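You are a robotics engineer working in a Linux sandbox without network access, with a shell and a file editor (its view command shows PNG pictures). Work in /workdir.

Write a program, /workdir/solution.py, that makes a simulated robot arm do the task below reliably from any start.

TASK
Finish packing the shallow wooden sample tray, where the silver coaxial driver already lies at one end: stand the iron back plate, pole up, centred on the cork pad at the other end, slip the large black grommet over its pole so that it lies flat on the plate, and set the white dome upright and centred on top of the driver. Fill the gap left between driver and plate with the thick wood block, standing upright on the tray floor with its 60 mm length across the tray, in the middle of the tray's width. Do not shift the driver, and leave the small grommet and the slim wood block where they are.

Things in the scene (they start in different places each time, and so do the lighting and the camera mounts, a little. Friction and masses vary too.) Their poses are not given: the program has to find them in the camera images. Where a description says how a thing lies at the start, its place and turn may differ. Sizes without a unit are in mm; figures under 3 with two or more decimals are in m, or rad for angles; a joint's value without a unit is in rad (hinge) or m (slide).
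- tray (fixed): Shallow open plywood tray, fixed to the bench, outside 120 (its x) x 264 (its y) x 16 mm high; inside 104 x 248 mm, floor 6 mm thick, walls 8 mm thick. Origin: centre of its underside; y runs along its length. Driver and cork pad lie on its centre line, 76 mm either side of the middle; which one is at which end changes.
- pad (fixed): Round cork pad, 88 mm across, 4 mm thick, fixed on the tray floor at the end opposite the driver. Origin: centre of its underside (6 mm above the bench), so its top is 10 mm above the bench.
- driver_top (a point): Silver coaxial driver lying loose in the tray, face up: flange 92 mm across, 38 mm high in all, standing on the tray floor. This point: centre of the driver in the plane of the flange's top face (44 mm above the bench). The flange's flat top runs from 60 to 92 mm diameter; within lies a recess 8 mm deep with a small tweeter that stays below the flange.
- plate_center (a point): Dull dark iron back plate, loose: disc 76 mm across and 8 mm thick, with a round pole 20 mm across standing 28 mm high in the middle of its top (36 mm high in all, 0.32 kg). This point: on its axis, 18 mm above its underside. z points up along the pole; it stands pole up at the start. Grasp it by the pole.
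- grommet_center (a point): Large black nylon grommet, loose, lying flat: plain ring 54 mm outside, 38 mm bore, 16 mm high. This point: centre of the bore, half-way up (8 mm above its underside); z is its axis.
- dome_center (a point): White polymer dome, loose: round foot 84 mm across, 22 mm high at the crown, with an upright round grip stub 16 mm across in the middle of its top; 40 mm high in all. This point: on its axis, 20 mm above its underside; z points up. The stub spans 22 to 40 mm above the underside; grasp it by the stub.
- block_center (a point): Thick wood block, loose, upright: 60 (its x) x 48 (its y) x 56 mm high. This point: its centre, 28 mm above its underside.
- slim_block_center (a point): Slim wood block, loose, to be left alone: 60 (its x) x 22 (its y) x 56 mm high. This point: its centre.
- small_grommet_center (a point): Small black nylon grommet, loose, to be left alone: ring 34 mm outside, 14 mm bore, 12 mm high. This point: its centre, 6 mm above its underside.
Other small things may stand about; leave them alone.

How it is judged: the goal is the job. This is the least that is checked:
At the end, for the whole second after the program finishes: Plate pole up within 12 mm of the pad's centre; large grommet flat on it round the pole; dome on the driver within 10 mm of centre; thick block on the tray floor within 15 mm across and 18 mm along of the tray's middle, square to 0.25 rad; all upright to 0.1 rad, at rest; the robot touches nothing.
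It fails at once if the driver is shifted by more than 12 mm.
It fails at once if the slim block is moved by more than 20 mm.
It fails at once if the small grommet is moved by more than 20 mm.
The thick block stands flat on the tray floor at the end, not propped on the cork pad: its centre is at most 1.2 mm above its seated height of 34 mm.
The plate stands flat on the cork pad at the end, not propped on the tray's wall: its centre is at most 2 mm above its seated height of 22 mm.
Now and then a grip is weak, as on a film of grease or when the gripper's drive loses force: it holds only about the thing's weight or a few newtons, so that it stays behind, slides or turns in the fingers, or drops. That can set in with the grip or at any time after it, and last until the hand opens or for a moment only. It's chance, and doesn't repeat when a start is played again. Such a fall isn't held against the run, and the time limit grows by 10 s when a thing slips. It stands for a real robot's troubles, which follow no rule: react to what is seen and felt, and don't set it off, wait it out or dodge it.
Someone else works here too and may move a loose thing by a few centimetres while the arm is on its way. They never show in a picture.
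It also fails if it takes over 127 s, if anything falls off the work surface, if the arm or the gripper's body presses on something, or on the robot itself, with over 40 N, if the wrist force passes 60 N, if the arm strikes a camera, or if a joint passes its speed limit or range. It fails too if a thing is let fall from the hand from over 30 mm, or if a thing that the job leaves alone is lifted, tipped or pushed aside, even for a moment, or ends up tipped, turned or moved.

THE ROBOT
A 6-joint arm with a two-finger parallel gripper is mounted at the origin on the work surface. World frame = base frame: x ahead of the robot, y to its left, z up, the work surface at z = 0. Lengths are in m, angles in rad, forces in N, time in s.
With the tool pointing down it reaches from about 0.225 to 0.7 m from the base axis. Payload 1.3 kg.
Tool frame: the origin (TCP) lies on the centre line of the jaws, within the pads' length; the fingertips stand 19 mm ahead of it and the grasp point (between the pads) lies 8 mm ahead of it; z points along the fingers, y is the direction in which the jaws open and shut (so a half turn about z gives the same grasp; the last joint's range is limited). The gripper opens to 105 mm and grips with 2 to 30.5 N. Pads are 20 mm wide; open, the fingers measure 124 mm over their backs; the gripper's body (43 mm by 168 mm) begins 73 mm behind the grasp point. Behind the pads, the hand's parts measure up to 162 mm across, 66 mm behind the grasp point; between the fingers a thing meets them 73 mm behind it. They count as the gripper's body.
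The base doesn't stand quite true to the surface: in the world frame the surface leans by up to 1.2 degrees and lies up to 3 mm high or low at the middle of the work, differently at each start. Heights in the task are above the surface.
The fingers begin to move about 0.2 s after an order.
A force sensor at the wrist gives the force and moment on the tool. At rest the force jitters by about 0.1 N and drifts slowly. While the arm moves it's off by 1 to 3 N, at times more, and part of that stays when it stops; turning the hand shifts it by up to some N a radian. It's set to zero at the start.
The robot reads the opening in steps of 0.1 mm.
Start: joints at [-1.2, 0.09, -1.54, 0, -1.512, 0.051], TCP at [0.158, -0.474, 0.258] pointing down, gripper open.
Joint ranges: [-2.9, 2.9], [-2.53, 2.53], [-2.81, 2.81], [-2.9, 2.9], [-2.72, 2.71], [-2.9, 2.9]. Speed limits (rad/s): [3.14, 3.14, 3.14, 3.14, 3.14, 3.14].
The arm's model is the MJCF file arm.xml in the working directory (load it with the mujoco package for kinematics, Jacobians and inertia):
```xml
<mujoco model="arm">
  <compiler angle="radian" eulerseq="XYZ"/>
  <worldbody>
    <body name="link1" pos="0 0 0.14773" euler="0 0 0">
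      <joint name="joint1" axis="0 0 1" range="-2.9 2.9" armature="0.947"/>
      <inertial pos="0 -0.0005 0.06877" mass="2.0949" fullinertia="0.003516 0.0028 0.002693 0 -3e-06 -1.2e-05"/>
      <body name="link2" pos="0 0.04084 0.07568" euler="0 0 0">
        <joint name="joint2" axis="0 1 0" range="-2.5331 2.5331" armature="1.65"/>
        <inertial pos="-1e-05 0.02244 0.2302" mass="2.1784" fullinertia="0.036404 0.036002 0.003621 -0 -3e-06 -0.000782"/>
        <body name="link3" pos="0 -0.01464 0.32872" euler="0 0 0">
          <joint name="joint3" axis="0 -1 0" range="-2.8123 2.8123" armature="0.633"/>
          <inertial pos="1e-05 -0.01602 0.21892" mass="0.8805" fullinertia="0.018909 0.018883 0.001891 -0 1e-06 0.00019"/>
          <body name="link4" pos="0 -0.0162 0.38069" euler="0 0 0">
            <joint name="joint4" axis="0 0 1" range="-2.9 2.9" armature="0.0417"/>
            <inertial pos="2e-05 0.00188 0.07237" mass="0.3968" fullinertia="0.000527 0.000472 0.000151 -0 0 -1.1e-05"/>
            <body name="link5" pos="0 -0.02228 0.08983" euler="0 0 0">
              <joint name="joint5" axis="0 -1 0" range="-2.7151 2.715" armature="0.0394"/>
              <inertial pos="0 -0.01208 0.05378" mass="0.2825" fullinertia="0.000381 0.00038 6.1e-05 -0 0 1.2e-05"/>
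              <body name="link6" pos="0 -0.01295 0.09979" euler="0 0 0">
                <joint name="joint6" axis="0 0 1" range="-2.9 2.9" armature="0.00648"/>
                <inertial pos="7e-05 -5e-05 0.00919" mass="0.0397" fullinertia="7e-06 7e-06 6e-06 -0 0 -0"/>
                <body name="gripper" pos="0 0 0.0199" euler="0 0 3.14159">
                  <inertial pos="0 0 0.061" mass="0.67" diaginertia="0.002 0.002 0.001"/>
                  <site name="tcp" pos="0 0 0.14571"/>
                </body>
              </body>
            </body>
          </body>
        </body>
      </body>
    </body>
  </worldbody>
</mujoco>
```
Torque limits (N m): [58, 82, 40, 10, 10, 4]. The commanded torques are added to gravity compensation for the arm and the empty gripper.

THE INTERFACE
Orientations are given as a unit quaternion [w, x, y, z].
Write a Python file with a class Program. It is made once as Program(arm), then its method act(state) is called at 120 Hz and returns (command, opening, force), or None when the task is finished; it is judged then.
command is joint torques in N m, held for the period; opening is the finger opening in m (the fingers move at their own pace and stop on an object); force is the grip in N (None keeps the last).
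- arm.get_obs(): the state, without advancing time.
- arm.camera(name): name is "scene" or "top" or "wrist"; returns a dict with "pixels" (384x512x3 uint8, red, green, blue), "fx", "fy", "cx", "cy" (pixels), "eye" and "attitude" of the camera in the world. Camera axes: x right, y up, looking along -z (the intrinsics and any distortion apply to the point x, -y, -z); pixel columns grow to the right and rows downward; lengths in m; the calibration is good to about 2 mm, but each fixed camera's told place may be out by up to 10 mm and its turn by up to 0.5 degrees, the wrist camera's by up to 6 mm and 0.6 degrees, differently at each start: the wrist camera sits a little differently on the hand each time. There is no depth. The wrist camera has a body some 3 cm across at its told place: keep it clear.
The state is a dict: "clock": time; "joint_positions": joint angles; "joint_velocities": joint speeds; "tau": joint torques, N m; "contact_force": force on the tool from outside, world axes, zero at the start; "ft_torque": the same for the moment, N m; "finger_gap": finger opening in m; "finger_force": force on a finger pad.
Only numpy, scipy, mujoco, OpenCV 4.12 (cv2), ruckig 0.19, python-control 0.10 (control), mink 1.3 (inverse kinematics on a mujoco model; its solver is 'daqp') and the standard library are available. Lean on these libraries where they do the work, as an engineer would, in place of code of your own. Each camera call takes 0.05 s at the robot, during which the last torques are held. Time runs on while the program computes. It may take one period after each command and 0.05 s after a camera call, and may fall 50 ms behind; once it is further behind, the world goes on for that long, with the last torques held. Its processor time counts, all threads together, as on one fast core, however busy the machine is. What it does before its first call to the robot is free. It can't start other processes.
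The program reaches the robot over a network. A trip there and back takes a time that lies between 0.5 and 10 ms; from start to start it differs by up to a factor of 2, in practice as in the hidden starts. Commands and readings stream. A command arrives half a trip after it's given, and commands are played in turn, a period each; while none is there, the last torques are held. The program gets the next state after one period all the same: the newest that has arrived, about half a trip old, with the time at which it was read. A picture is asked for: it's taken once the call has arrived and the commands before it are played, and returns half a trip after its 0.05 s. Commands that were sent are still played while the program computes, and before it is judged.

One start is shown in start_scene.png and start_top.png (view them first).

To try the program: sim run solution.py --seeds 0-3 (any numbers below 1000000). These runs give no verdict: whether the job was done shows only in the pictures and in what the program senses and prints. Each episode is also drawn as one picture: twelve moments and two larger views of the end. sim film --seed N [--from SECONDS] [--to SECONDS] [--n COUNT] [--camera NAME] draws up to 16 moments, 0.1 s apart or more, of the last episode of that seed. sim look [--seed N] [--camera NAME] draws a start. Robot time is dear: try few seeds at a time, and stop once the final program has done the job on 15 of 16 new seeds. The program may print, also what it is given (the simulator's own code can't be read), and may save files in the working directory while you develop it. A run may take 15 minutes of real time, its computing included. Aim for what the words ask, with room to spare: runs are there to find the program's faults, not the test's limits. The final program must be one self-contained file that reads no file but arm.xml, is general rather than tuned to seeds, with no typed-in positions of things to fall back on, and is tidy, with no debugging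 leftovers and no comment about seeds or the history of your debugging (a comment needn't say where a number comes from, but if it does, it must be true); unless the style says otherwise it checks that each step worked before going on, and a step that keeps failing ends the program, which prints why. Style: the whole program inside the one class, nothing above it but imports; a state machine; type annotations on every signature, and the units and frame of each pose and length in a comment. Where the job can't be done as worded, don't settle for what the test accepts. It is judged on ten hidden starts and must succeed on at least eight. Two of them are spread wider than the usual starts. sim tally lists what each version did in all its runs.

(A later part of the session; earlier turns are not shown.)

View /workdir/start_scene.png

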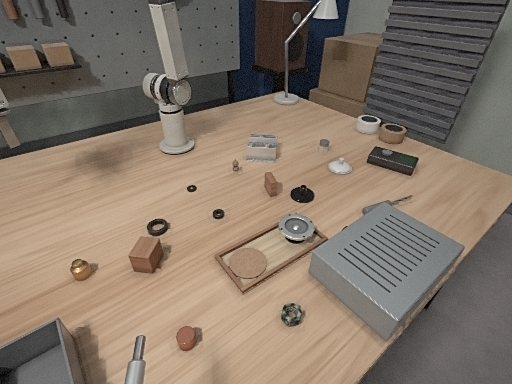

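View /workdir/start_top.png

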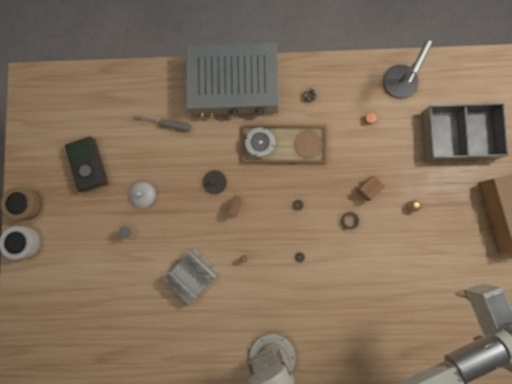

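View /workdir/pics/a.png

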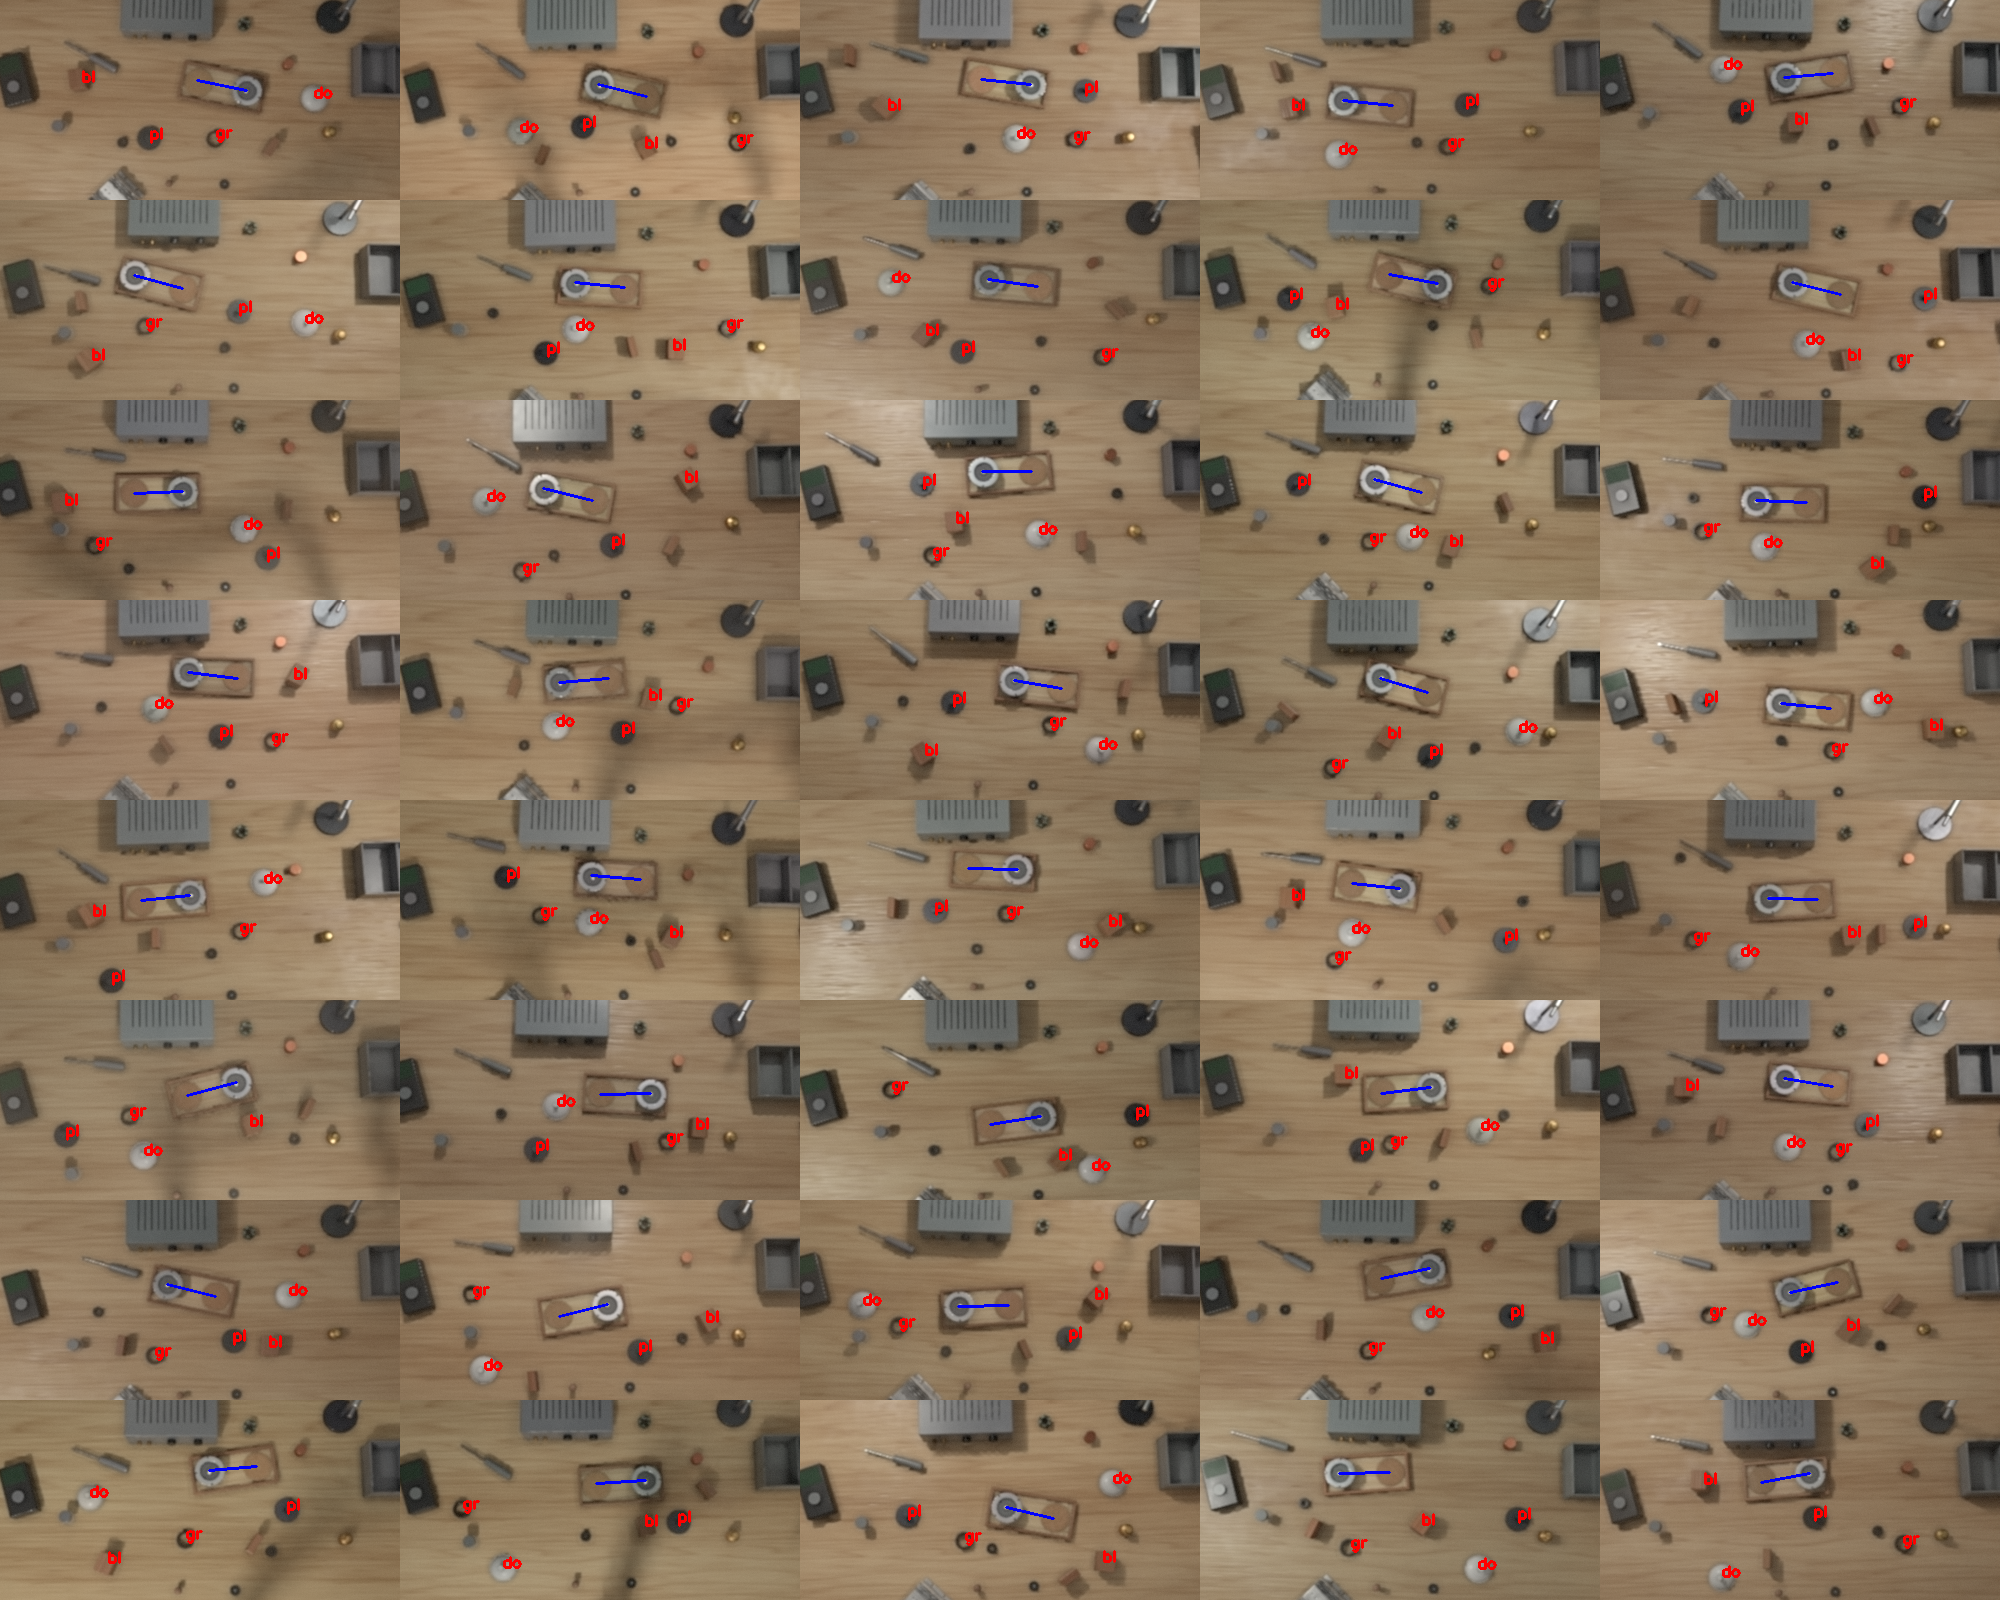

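```bash
cd /workdir; sed -i 's/for dy,d,r,p in .*/for dy,d,r,p in [(1.57,.38,0,-0.28),(0,.29,0,-0.28),(0,.3,0.35,-0.1),(0,.3,-0.35,-0.1),(-1.57,.38,0,0.0),(0,.3,0,0.15)]:/' dev/rec_states.py
python - <<'E'
h=open('dev/head.py').read()
open('dev/rec.py','w').write(h.replace('#STATES\n',open('dev/rec_states.py').read())+open('dev/wrap.py').read())
E
sim run dev/rec.py --seeds 25;  sim run dev/rec.py --seeds 46
```

```text
seed 25: ran (20.06 s, 0.64 s of it while the program computed)
  peaks (forces smoothed over 0.04 s; joint_speed as a share of its limit): {'wrist_N': 1.58, 'joint_speed': 0.79}
  printed:
    tray 0.10058970982208848 [ 0.6261 -0.0486  0.      0.      0.      6.1785]
    plate [0.83, 0.49, 0.46] [ 0.436 -0.066  0.     0.     0.     0.   ] 0.4667
    grommet [0.76, 0.34, 0.34] [ 0.415 -0.225  0.     0.     0.     0.   ] 0.5417
    dome [0.92, 0.67, 0.42] [0.529 0.138 0.    0.    0.    0.   ] 0.5583
    block [0.79, 0.68, 0.61, 0.52] [ 0.613  -0.303   0.      0.      0.      2.5133] 1.1167
    [ 0.608 -0.127  0.221  0.    -0.28   1.465]
    [ 0.559 -0.032  0.131  0.    -0.28  -0.105]
    [ 0.579 -0.088  0.145  0.35  -0.1   -0.105]
    [ 0.591  0.017  0.138 -0.35  -0.1   -0.105]
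    [ 0.637 -0.034  0.234  0.     0.    -1.675]
    [ 0.622 -0.038  0.157  0.     0.15  -0.105]
    saved data/run_172273.pkl friction [1.2414 4.9244 2.0261 0.4031 0.4744 0.1516]
seed 25 drawn, picture: /workdir/pics/film_3_25.png
1 run
seed 46: ran (20.0 s, 0.21 s of it while the program computed)
  peaks (forces smoothed over 0.04 s; joint_speed as a share of its limit): {'wrist_N': 1.5, 'joint_speed': 0.76}
  printed:
    tray 0.10759767005220056 [ 0.605  -0.065   0.      0.      0.      3.1678]
    plate [0.93, 0.4, 0.4] [ 0.484 -0.246  0.     0.     0.     0.   ] 0.4083
    grommet [0.77, 0.37, 0.35] [0.532 0.426 0.    0.    0.    0.   ] 0.425
    dome [0.92, 0.42, 0.34] [0.349 0.297 0.    0.    0.    0.   ] 0.4917
    block [0.89, 0.61, 0.51, 0.33] [ 0.472  -0.138   0.      0.      0.      0.2094] 0.7833
    [ 0.597 -0.145  0.221  0.    -0.28   1.596]
    [ 0.536 -0.057  0.131  0.    -0.28   0.026]
    [ 0.563 -0.11   0.145  0.35  -0.1    0.026]
    [ 0.561 -0.004  0.138 -0.35  -0.1    0.026]
    [ 0.614 -0.049  0.234  0.     0.    -1.544]
    [ 0.6   -0.055  0.157  0.     0.15   0.026]
    saved data/run_172279.pkl friction [2.0911 5.0885 2.0588 0.423  0.4751 0.1821]
seed 46 drawn, picture: /workdir/pics/film_4_46.png
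1 run
```

```bash
cd /workdir; cat > dev/off.py <<'E'
import sys,pickle,numpy as np,cv2,time,importlib
sys.path[:0]=['dev','.']
np.set_printoptions(precision=4,suppress=True,linewidth=200)
def go(g):
    try:
        while 1: next(g)
    except StopIteration as e: return e.value
def prog(name):
    mod=importlib.import_module(name); return getattr(mod,'_Base',mod.Program)(None)
def view(P,p):
    P.sensed=dict(joint_positions=p['q'],finger_gap=p['gap'],clock=0); return P.develop(p,p['name']=='wrist')
def draw(P,v,p,fits,solids=(),S=1):
    im=cv2.resize(p['pixels'][:,:,::-1],None,fx=S,fy=S,interpolation=cv2.INTER_CUBIC)
    m=cv2.resize(P.clear_sight(v,solids).astype(np.uint8),None,fx=S,fy=S); cs,_=cv2.findContours(1-m,cv2.RETR_LIST,cv2.CHAIN_APPROX_SIMPLE); cv2.drawContours(im,cs,-1,(255,128,0),1)
    for i,f in enumerate(fits):
        for x in f.pixels: cv2.circle(im,tuple(((x+.5)*S-.5).round().astype(int)),1,(0,255,0),-1 if S>1 else 1)
        cv2.putText(im,'%.2f'%f.support,(5,20+20*i),0,.6,(0,0,255),2)
    return im
def sheet(ims,n,fn):
    ims=list(ims)+[ims[0]*0]*(-len(ims)%n); cv2.imwrite(fn,np.vstack([np.hstack(ims[i:i+n]) for i in range(0,len(ims),n)]))
E
cat > dev/t1.py <<'E'
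from off import *
for k,fn in enumerate(sys.argv[1:]):
    log,pics,ex,_=pickle.load(open(fn,'rb')); P=prog('rec'); ims=[]
    e=np.array([l[1]-l[0]['joint_positions'] for l in log]); print('err max',np.abs(e).max(0)*1e3,'rms',e.std(0)*1e3)
    T=np.array([l[0]['clock'] for l in log])
    for p in pics[2:]:
        v=view(P,p); t=time.time(); n=p['tag']
        if n=='tray':
            P.tray=ex['tray']; sc,P.tray=go(P.search_tray(v,P.in_tray(.076,0),.04)); d=P.in_tray(.076,.006); so=(P.solid(P.DRIVER_BULK,d),)
            f=go(P.fit(v,P.TRAY,P.tray,np.array([1,1,.02,.03,.03,1]),so)); f2=go(P.fit(v,P.DRIVER,d,np.array([1,1,.02,.01,.01,1])))
            print(n,round(sc,3),P.tray[[0,1,5]],f.pose,round(f.support,2),f2.pose[:3],round(f2.support,2),'%.3f'%(time.time()-t)); ims.append(draw(P,v,p,[f,f2],so))
        else:
            m=go(P.search(v,n,P.SHAPES[n],ex['g'][n],.07)); f=go(P.fit(v,P.SHAPES[n],m[0][1],np.array([1,1,.02,.005,.005,1])))
            print(n,round(m[0][0],2),m[0][1][[0,1,5]],f.pose,round(f.support,2),'%.3f'%(time.time()-t)); ims.append(draw(P,v,p,[f]))
        print('     e',e[np.searchsorted(T,p['t'])-1]*1e3)
    sheet(ims,4,'pics/%s.png'%'ab'[k])
E
python dev/t1.py data/run_172273.pkl data/run_172279.pkl
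```

View /workdir/pics/a.png

View /workdir/pics/b.png

```text
err max [ 1.3581  0.5972  0.8698  3.5758  2.2938 15.0669] rms [0.319  0.2188 0.255  0.9727 0.647  4.8279]
tray 0.119 [ 0.631  -0.0488  6.2046] [ 0.6307 -0.0469 -0.0013 -0.0022  0.0025 -0.059 ] 0.96 [0.6373 0.0279 0.0047] 0.95 0.039
     e [ 0.4044  0.4582  0.4156  0.7845 -0.5794 -4.9721]
tray 0.116 [ 0.6321 -0.0426  6.1785] [ 0.6355 -0.0416 -0.002  -0.0005  0.0034 -0.0611] 0.96 [0.6416 0.034  0.0029] 0.95 0.057
     e [ 0.3398 -0.0252 -0.3976 -1.5991  0.2814  6.4491]
tray 0.127 [ 0.6351 -0.0426  6.1785] [ 0.6351 -0.0417  0.001  -0.0033  0.0034 -0.0619] 0.98 [0.6417 0.0335 0.005 ] 0.86 0.043
     e [-0.2694  0.4507  0.3942  1.7849 -0.6561 -3.3792]
tray 0.139 [ 0.637  -0.0428  6.2046] [ 0.6352 -0.0415 -0.0009  0.0133  0.002  -0.0591] 0.93 [0.6421 0.034  0.0052] 0.98 0.042
     e [ 0.4509  0.1013 -0.0395 -2.0422 -0.2439  2.2262]
tray 0.115 [ 0.6411 -0.0486  6.1785] [ 0.6416 -0.0461 -0.0007 -0.0073 -0.0019 -0.0609] 0.98 [0.6479 0.029  0.0043] 0.95 0.039
     e [ 0.1038 -0.1559 -0.098   0.2162 -0.1731  4.7317]
tray 0.113 [ 0.637  -0.0428  6.2046] [ 0.6349 -0.0416 -0.0009  0.0092 -0.0006 -0.0633] 0.97 [0.6415 0.0343 0.003 ] 0.98 0.038
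     e [-0.0627 -0.1773 -0.1459 -0.5402 -0.1306 -5.0997]
block 0.87 [ 0.625  -0.303   2.5133] [ 0.6239 -0.3026 -0.0035  0.      0.0001  2.626 ] 0.97 0.041
     e [-0.4616  0.1794  0.1733 -0.5477  0.1533 -0.639 ]
block 0.86 [ 0.625  -0.303   2.7227] [ 0.6238 -0.3027 -0.0026  0.     -0.0001  2.6298] 1.0 0.042
     e [-0.2473  0.2694 -0.4622 -0.5778  0.4456 -0.676 ]
grommet 0.79 [ 0.424 -0.222  0.   ] [ 0.4231 -0.22   -0.0114  0.0004  0.0004  0.1169] 0.66 0.017
     e [ 0.053  -0.4781 -0.4216 -0.5601  0.4459  0.8405]
grommet 0.77 [ 0.421 -0.219  0.   ] [ 0.4226 -0.2198 -0.0102  0.0005  0.0006 -0.0394] 0.59 0.017
     e [ 0.0317  0.2703 -0.3933 -0.5192  0.415   0.7918]
plate 0.98 [ 0.442 -0.06   0.   ] [ 0.4426 -0.0594 -0.0003  0.      0.      0.0206] 1.0 0.017
     e [ 0.5129 -0.2147 -0.2447 -0.5475  0.2918 -0.7238]
plate 0.98 [ 0.442 -0.06   0.   ] [ 0.442  -0.0596 -0.0011  0.     -0.     -0.0523] 1.0 0.016
     e [ 0.4828  0.2251 -0.3462 -0.5648  0.318  -0.7718]
dome 0.96 [0.535 0.144 0.   ] [0.5345 0.145  0.0017 0.     0.     0.    ] 1.0 0.013
     e [ 0.4435  0.4025  0.349  -0.5371 -0.2152  0.5582]
dome 0.96 [0.535 0.144 0.   ] [ 0.5343  0.1447  0.0014  0.      0.     -0.    ] 1.0 0.013
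     e [ 0.2113  0.2669 -0.3688 -0.5629  0.3424  0.5335]
err max [ 1.5543  0.8922  0.9446  3.0749  6.3469 15.8657] rms [0.3269 0.2234 0.2834 0.9751 1.0418 5.0636]
tray 0.127 [ 0.601  -0.0592  3.2201] [ 0.6015 -0.0577  0.0027  0.0075  0.0014 -3.0788] 0.99 [ 0.6062 -0.1336  0.0083] 1.0 0.035
     e [ 0.3417  0.4335  0.3426  0.7957 -0.7094 -5.4859]
tray 0.096 [ 0.609  -0.0621  3.194 ] [ 0.6085 -0.0622  0.0023  0.0077  0.0036 -3.0798] 0.98 [ 0.613  -0.1378  0.0078] 0.99 0.033
     e [ 0.2356 -0.1101 -0.5155 -1.4862  0.4117  6.2377]
tray 0.119 [ 0.609  -0.0621  3.194 ] [ 0.6087 -0.0623  0.0025  0.0128  0.0039 -3.0809] 0.92 [ 0.6128 -0.1377  0.0067] 1.0 0.034
     e [-0.3077  0.4719  0.6294  1.7948 -0.6506 -2.6668]
tray 0.102 [ 0.609  -0.0621  3.194 ] [ 0.6089 -0.0622  0.0009 -0.001  -0.001  -3.0794] 0.92 [ 0.6135 -0.1384  0.0058] 0.88 0.037
     e [ 0.349   0.1519 -0.3342 -2.3612 -0.0249  3.3809]
tray 0.119 [ 0.604  -0.0682  3.2201] [ 0.6051 -0.07    0.0005  0.0154  0.0017 -3.0794] 0.99 [ 0.6096 -0.1449  0.0073] 1.0 0.035
     e [-0.0036 -0.0523  0.0825  0.4513 -0.9468  4.6092]
tray 0.091 [ 0.607  -0.0622  3.2201] [ 0.6082 -0.0619 -0.001   0.0043  0.0007 -3.0829] 0.88 [ 0.6124 -0.1382  0.0044] 0.98 0.034
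     e [-0.2068 -0.065  -0.1269 -0.2578 -0.1819 -5.0226]
plate 0.96 [ 0.487 -0.246  0.   ] [ 0.4865 -0.2446 -0.0009 -0.0001 -0.     -0.0601] 1.0 0.016
     e [-0.3072 -0.2543 -0.4091 -0.7748  0.3731  0.6834]
plate 0.95 [ 0.487 -0.246  0.   ] [ 0.4855 -0.2442 -0.0018 -0.0001 -0.     -0.0627] 1.0 0.014
     e [-0.3865  0.3427 -0.4327 -0.8182  0.4292  0.648 ]
block 0.9 [ 0.472  -0.138   0.2094] [ 0.4614 -0.1307 -0.0307 -0.0002  0.0004  0.2169] 0.88 0.047
     e [ 0.5428 -0.4258 -0.4951 -0.7924  0.4014 -0.888 ]
block 0.89 [ 0.472  -0.138   0.2094] [ 0.473  -0.1364 -0.0026 -0.0005  0.0003  0.2063] 1.0 0.042
     e [ 0.622   0.2624 -0.3567 -0.8053  0.4435 -0.8648]
dome 0.9 [0.349 0.309 0.   ] [ 0.3504  0.3086 -0.0005  0.      0.      0.0242] 1.0 0.014
     e [ 0.3393 -0.2031 -0.236  -0.5212  2.2478  2.9279]
dome 0.89 [0.349 0.309 0.   ] [ 0.3504  0.3082 -0.0009  0.      0.      0.0338] 1.0 0.016
     e [ 0.3392  0.286  -0.5306 -0.5004  0.1139  2.918 ]
grommet 0.69 [0.538 0.438 0.   ] [ 0.5325  0.4382 -0.0059 -0.0002  0.0004  0.0779] 0.68 0.018
     e [ 0.052   0.5314  0.599   0.4488 -0.2544 -1.7004]
grommet 0.67 [0.538 0.438 0.   ] [ 0.5338  0.4386 -0.0017  0.      0.0002  0.1295] 0.62 0.021
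     e [ 0.0409  0.3169 -0.4256  0.4268  0.3202 -1.6821]
```

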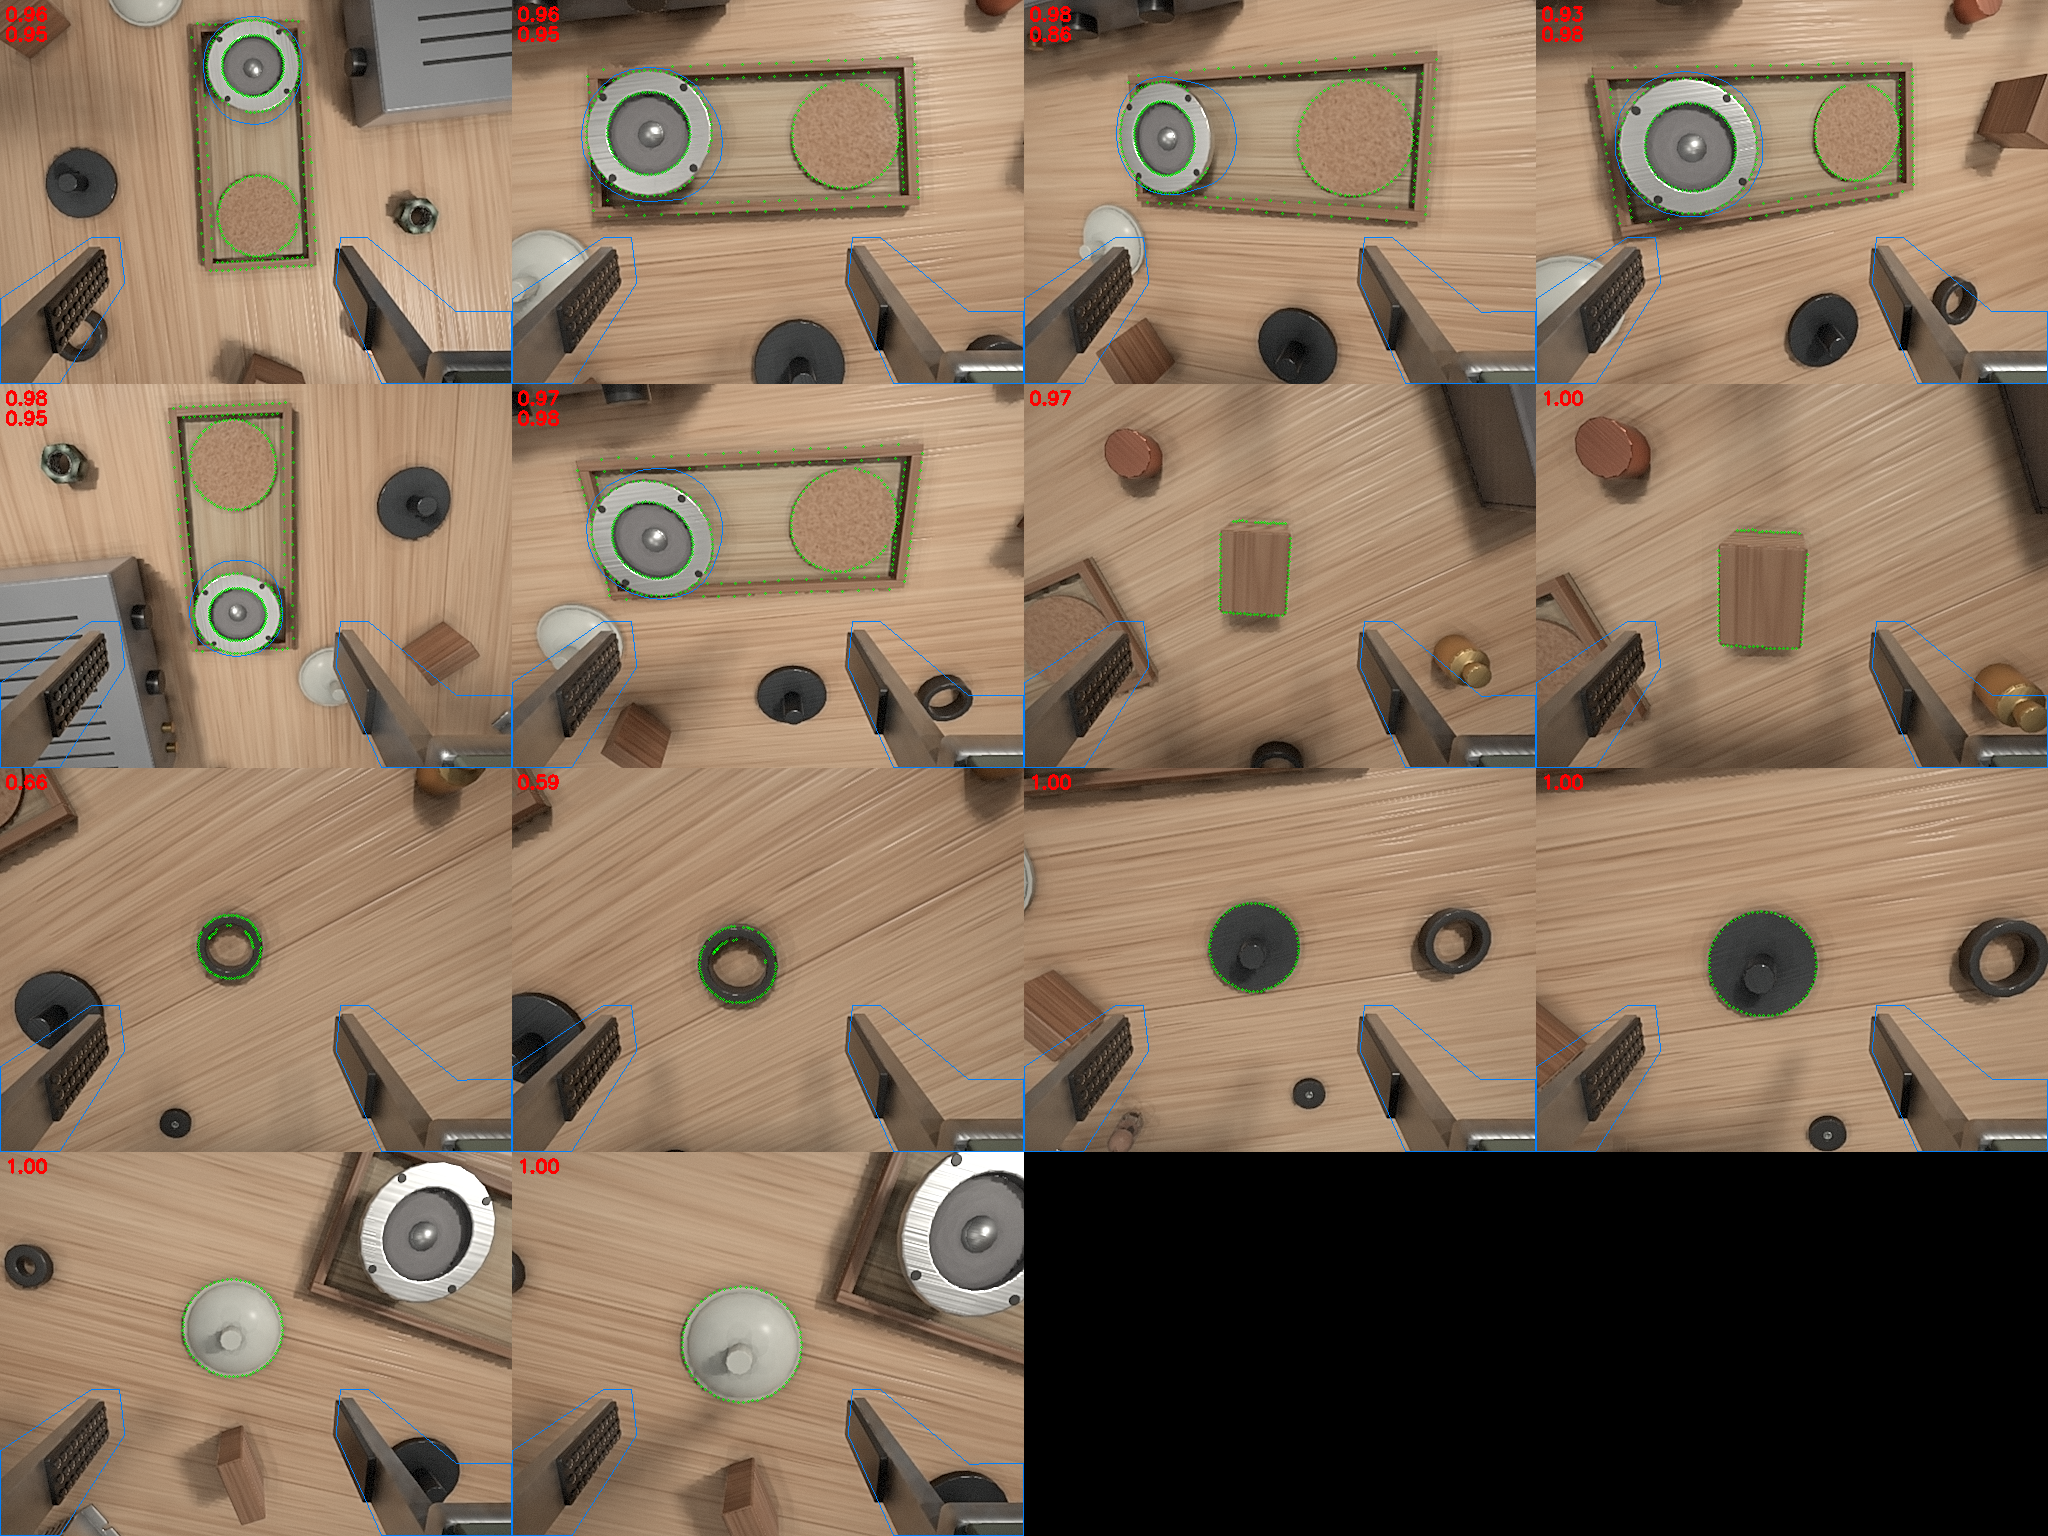

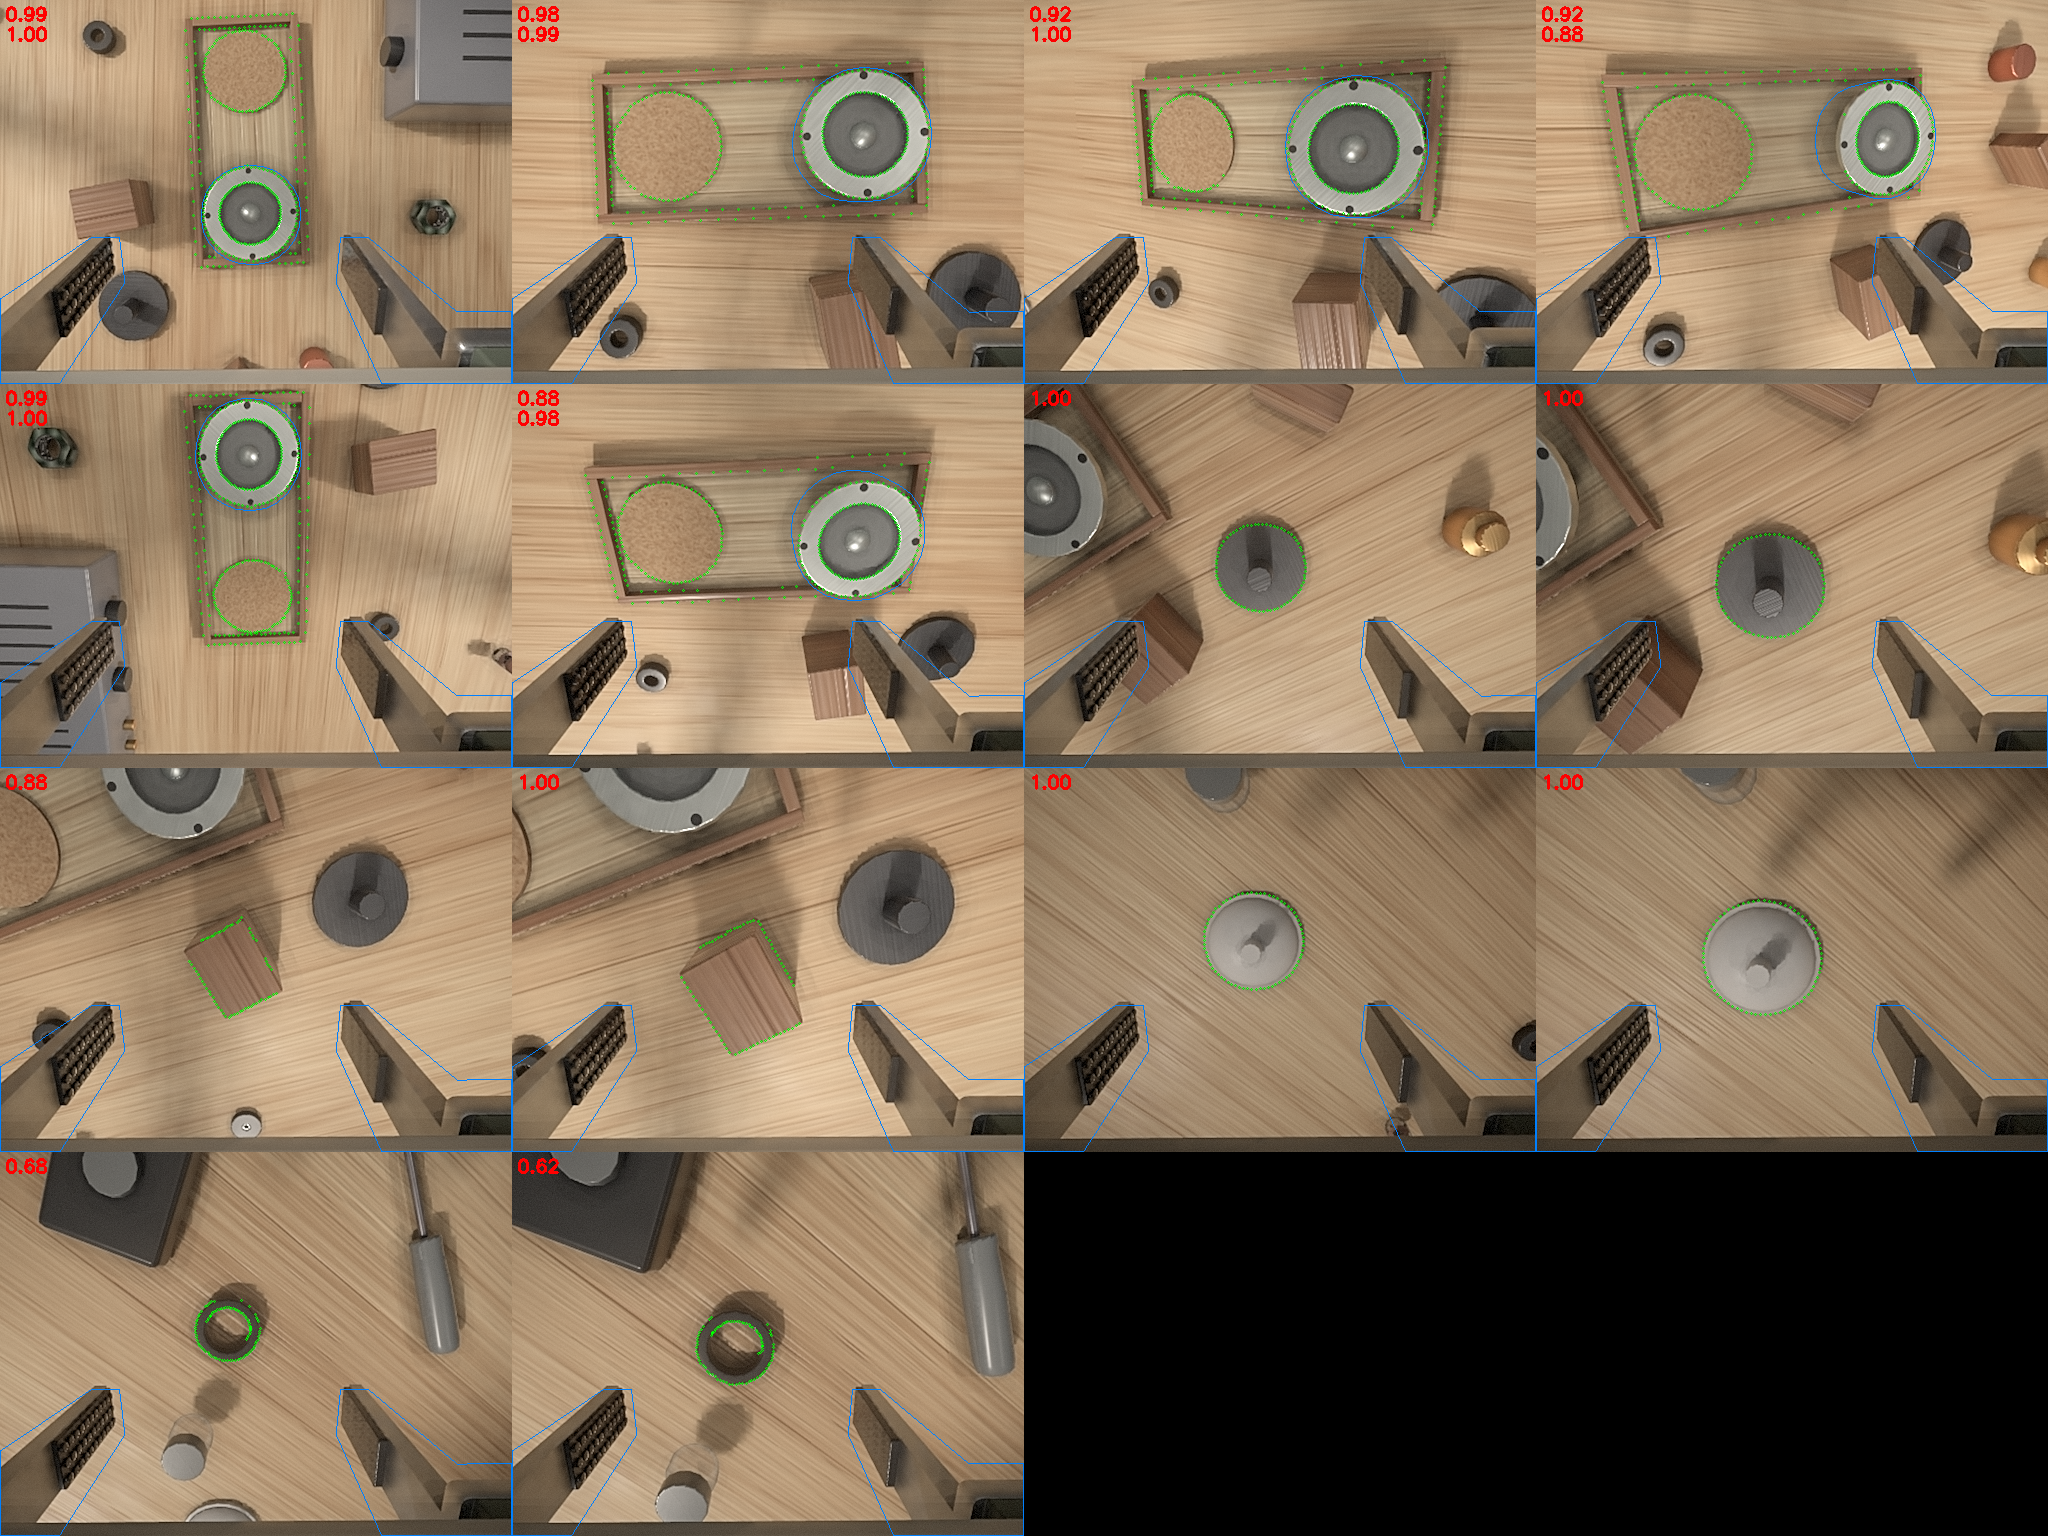

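```bash
cd /workdir; cat > dev/t2.py <<'E'
from off import *
from scipy.optimize import least_squares
out=[]
for k,fn in enumerate(sys.argv[1:]):
    log,pics,ex,_=pickle.load(open(fn,'rb')); P=prog('rec'); S=[]
    for p in pics[2:8]:
        v=view(P,p); P.tray=ex['tray']; sc,P.tray=go(P.search_tray(v,P.in_tray(.076,0),.04)); d=P.in_tray(.076,.006); so=(P.solid(P.DRIVER_BULK,d),)
        f=go(P.fit(v,P.TRAY,P.tray,np.array([1,1,.02,.03,.03,1]),so)); f2=go(P.fit(v,P.DRIVER,d,np.array([1,1,.02,.01,.01,1]))); S.append((v,f,f2))
    for sel,extra in (([0,1,2,3,4,5],0),([0,1,2,3,4,5],1),([0,2,3,4],0),([0,2,3,4,5],0)):
        def res(x):
            r=[]; T=P.frame(x[6:12]); D=T@P.frame(np.r_[x[12],.076+x[13],.006,0,0,0])
            for v,f,f2 in [S[i] for i in sel]:
                C=np.linalg.inv(v.told@P.frame(x[:6])); L=v.lens.copy(); L[[0,1],[0,1]]*=1+x[14]*extra; v=v._replace(lens=L)
                for ff,F in((f,T),(f2,D)):
                    px=ff.pixels; u=(px-L[:2,2])/L[0,0]; px=L[:2,2]+(px-L[:2,2])*(1+extra*x[15]*(u*u).sum(1,keepdims=True))
                    r.append(P.misses(v,C@F,ff.points,px,ff.normals))
            return np.r_[np.concatenate(r),x[:6]/[.004,.004,.004,.006,.006,.006],x[14:]*10]
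        s=least_squares(res,np.r_[np.zeros(6),f.pose,0,0,0,0],loss='soft_l1',f_scale=.5); print(sel,s.x*1000,'rms %.3f'%s.fun.std())
    P.mount=P.frame(s.x[:6]); T=P.frame(s.x[6:12]); P.bench=T@P.frame(np.r_[0,0,0,0,0,-s.x[11]])@P.frame(np.r_[-s.x[6:8],0,0,0,0]); 
    for p in pics[8:]:
        v=view(P,p); n=p['tag']
        m=go(P.search(v,n,P.SHAPES[n],ex['g'][n],.07)); f=go(P.fit(v,P.SHAPES[n][:1],m[0][1],np.array([1,1,.01,.005,.005,1]))); print(n,f.pose*1000,f.support)
        c=f.pixels.mean(0).astype(int); im=draw(P,v,p,[f],S=3); out.append(im[c[1]*3-220:c[1]*3+220,c[0]*3-220:c[0]*3+220])
sheet(out,4,'pics/a.png')
E
python dev/t2.py data/run_172273.pkl data/run_172279.pkl
```

View /workdir/pics/a.png

```text
[0, 1, 2, 3, 4, 5] [  3.7062  -2.7405   0.0372  -4.4169   3.6937   5.6716 636.0484 -46.4141  -1.936  -11.7618   8.7261 -65.4899   1.8134  -1.0379   0.       0.    ] rms 0.582
[0, 1, 2, 3, 4, 5] [  3.7089  -2.7434  -0.6081  -4.3451   3.6381   5.9135 636.0551 -46.3849  -2.0299 -11.675    8.0083 -65.7973   1.8373  -1.0774   3.4626   3.2699] rms 0.580
[0, 2, 3, 4] [  3.7104  -2.6264   0.5255  -3.9363   3.9468   3.0569 636.0134 -46.3145  -2.0842 -13.0604  12.7707 -62.8529   1.6748  -1.215    0.       0.    ] rms 0.554
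[0, 2, 3, 4, 5] [  3.7162  -2.9403   0.2126  -4.8895   3.336    8.2576 635.9745 -46.3981  -1.9863 -12.6145   7.0828 -67.1039   2.0806  -1.123    0.       0.    ] rms 0.598
block [ 622.9727 -308.0087   -5.4065    0.0112   -0.0793 2618.4143] 0.9861111111111112
block [ 623.1069 -307.9316   -4.5751   -0.0106   -0.2166 2622.6278] 1.0
grommet [ 424.7563 -227.3532   -0.4512    0.0217    0.0358 -273.1942] 1.0
grommet [ 424.629  -227.3603   -0.7089   -0.0152    0.0704 -275.1496] 1.0
plate [ 443.3985  -64.4422   -0.3256    0.025    -0.0061 -154.2243] 1.0
plate [ 443.3377  -64.4484   -0.4465    0.0315   -0.0514 -131.9867] 1.0
dome [537.1075 140.7291   4.0868   0.0144   0.0178   2.8356] 1.0
dome [537.0021 140.7359   3.8656   0.0351   0.0328  -0.0004] 1.0
[0, 1, 2, 3, 4, 5] [    0.5917     3.1902     1.4416    -7.2045     1.7394     8.5405   603.2885   -63.7554     0.1794     6.6881     2.5862 -3087.6635    -0.0053    -0.2689     0.         0.    ] rms 0.521
[0, 1, 2, 3, 4, 5] [    0.5004     3.1281     0.9307    -7.3321     2.033      8.2965   603.2964   -63.7502     0.0976     7.2186     3.8126 -3087.2636    -0.0469    -0.281      3.1882     5.0285] rms 0.520
[0, 2, 3, 4] [    0.8172     3.2439     1.6737    -6.9989     0.667     11.1763   603.2926   -63.792      0.0172     6.1834     2.363  -3090.1005    -0.004     -0.3557     0.         0.    ] rms 0.500
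[0, 2, 3, 4, 5] [    0.7301     3.1125     1.4731    -7.3973     1.3796     8.247    603.2827   -63.7525     0.1187     6.5325     2.503  -3087.4038    -0.0065    -0.2715     0.         0.    ] rms 0.524
plate [ 481.4585 -243.4605   -0.4186   -0.0499   -0.0057 -166.8257] 1.0
plate [ 481.0622 -243.2359   -0.6187   -0.107    -0.0299 -152.2188] 0.9861111111111112
block [ 466.4007 -135.3277   -8.1394    0.1994    0.1601  213.1582] 0.8333333333333334
block [ 467.7799 -135.9301   -3.6735   -0.3682    0.3044  197.4662] 1.0
dome [347.0087 304.1113   1.8288   0.0274   0.0353   2.2305] 1.0
dome [347.076  304.0909   1.5082   0.0549   0.057    0.0152] 1.0
grommet [528.6742 433.8922  -0.5883  -0.0102   0.0478 292.5535] 0.9861111111111112
grommet [531.4013 434.5857  -0.1641   0.0278   0.0064  92.3845] 0.5277777777777778
```

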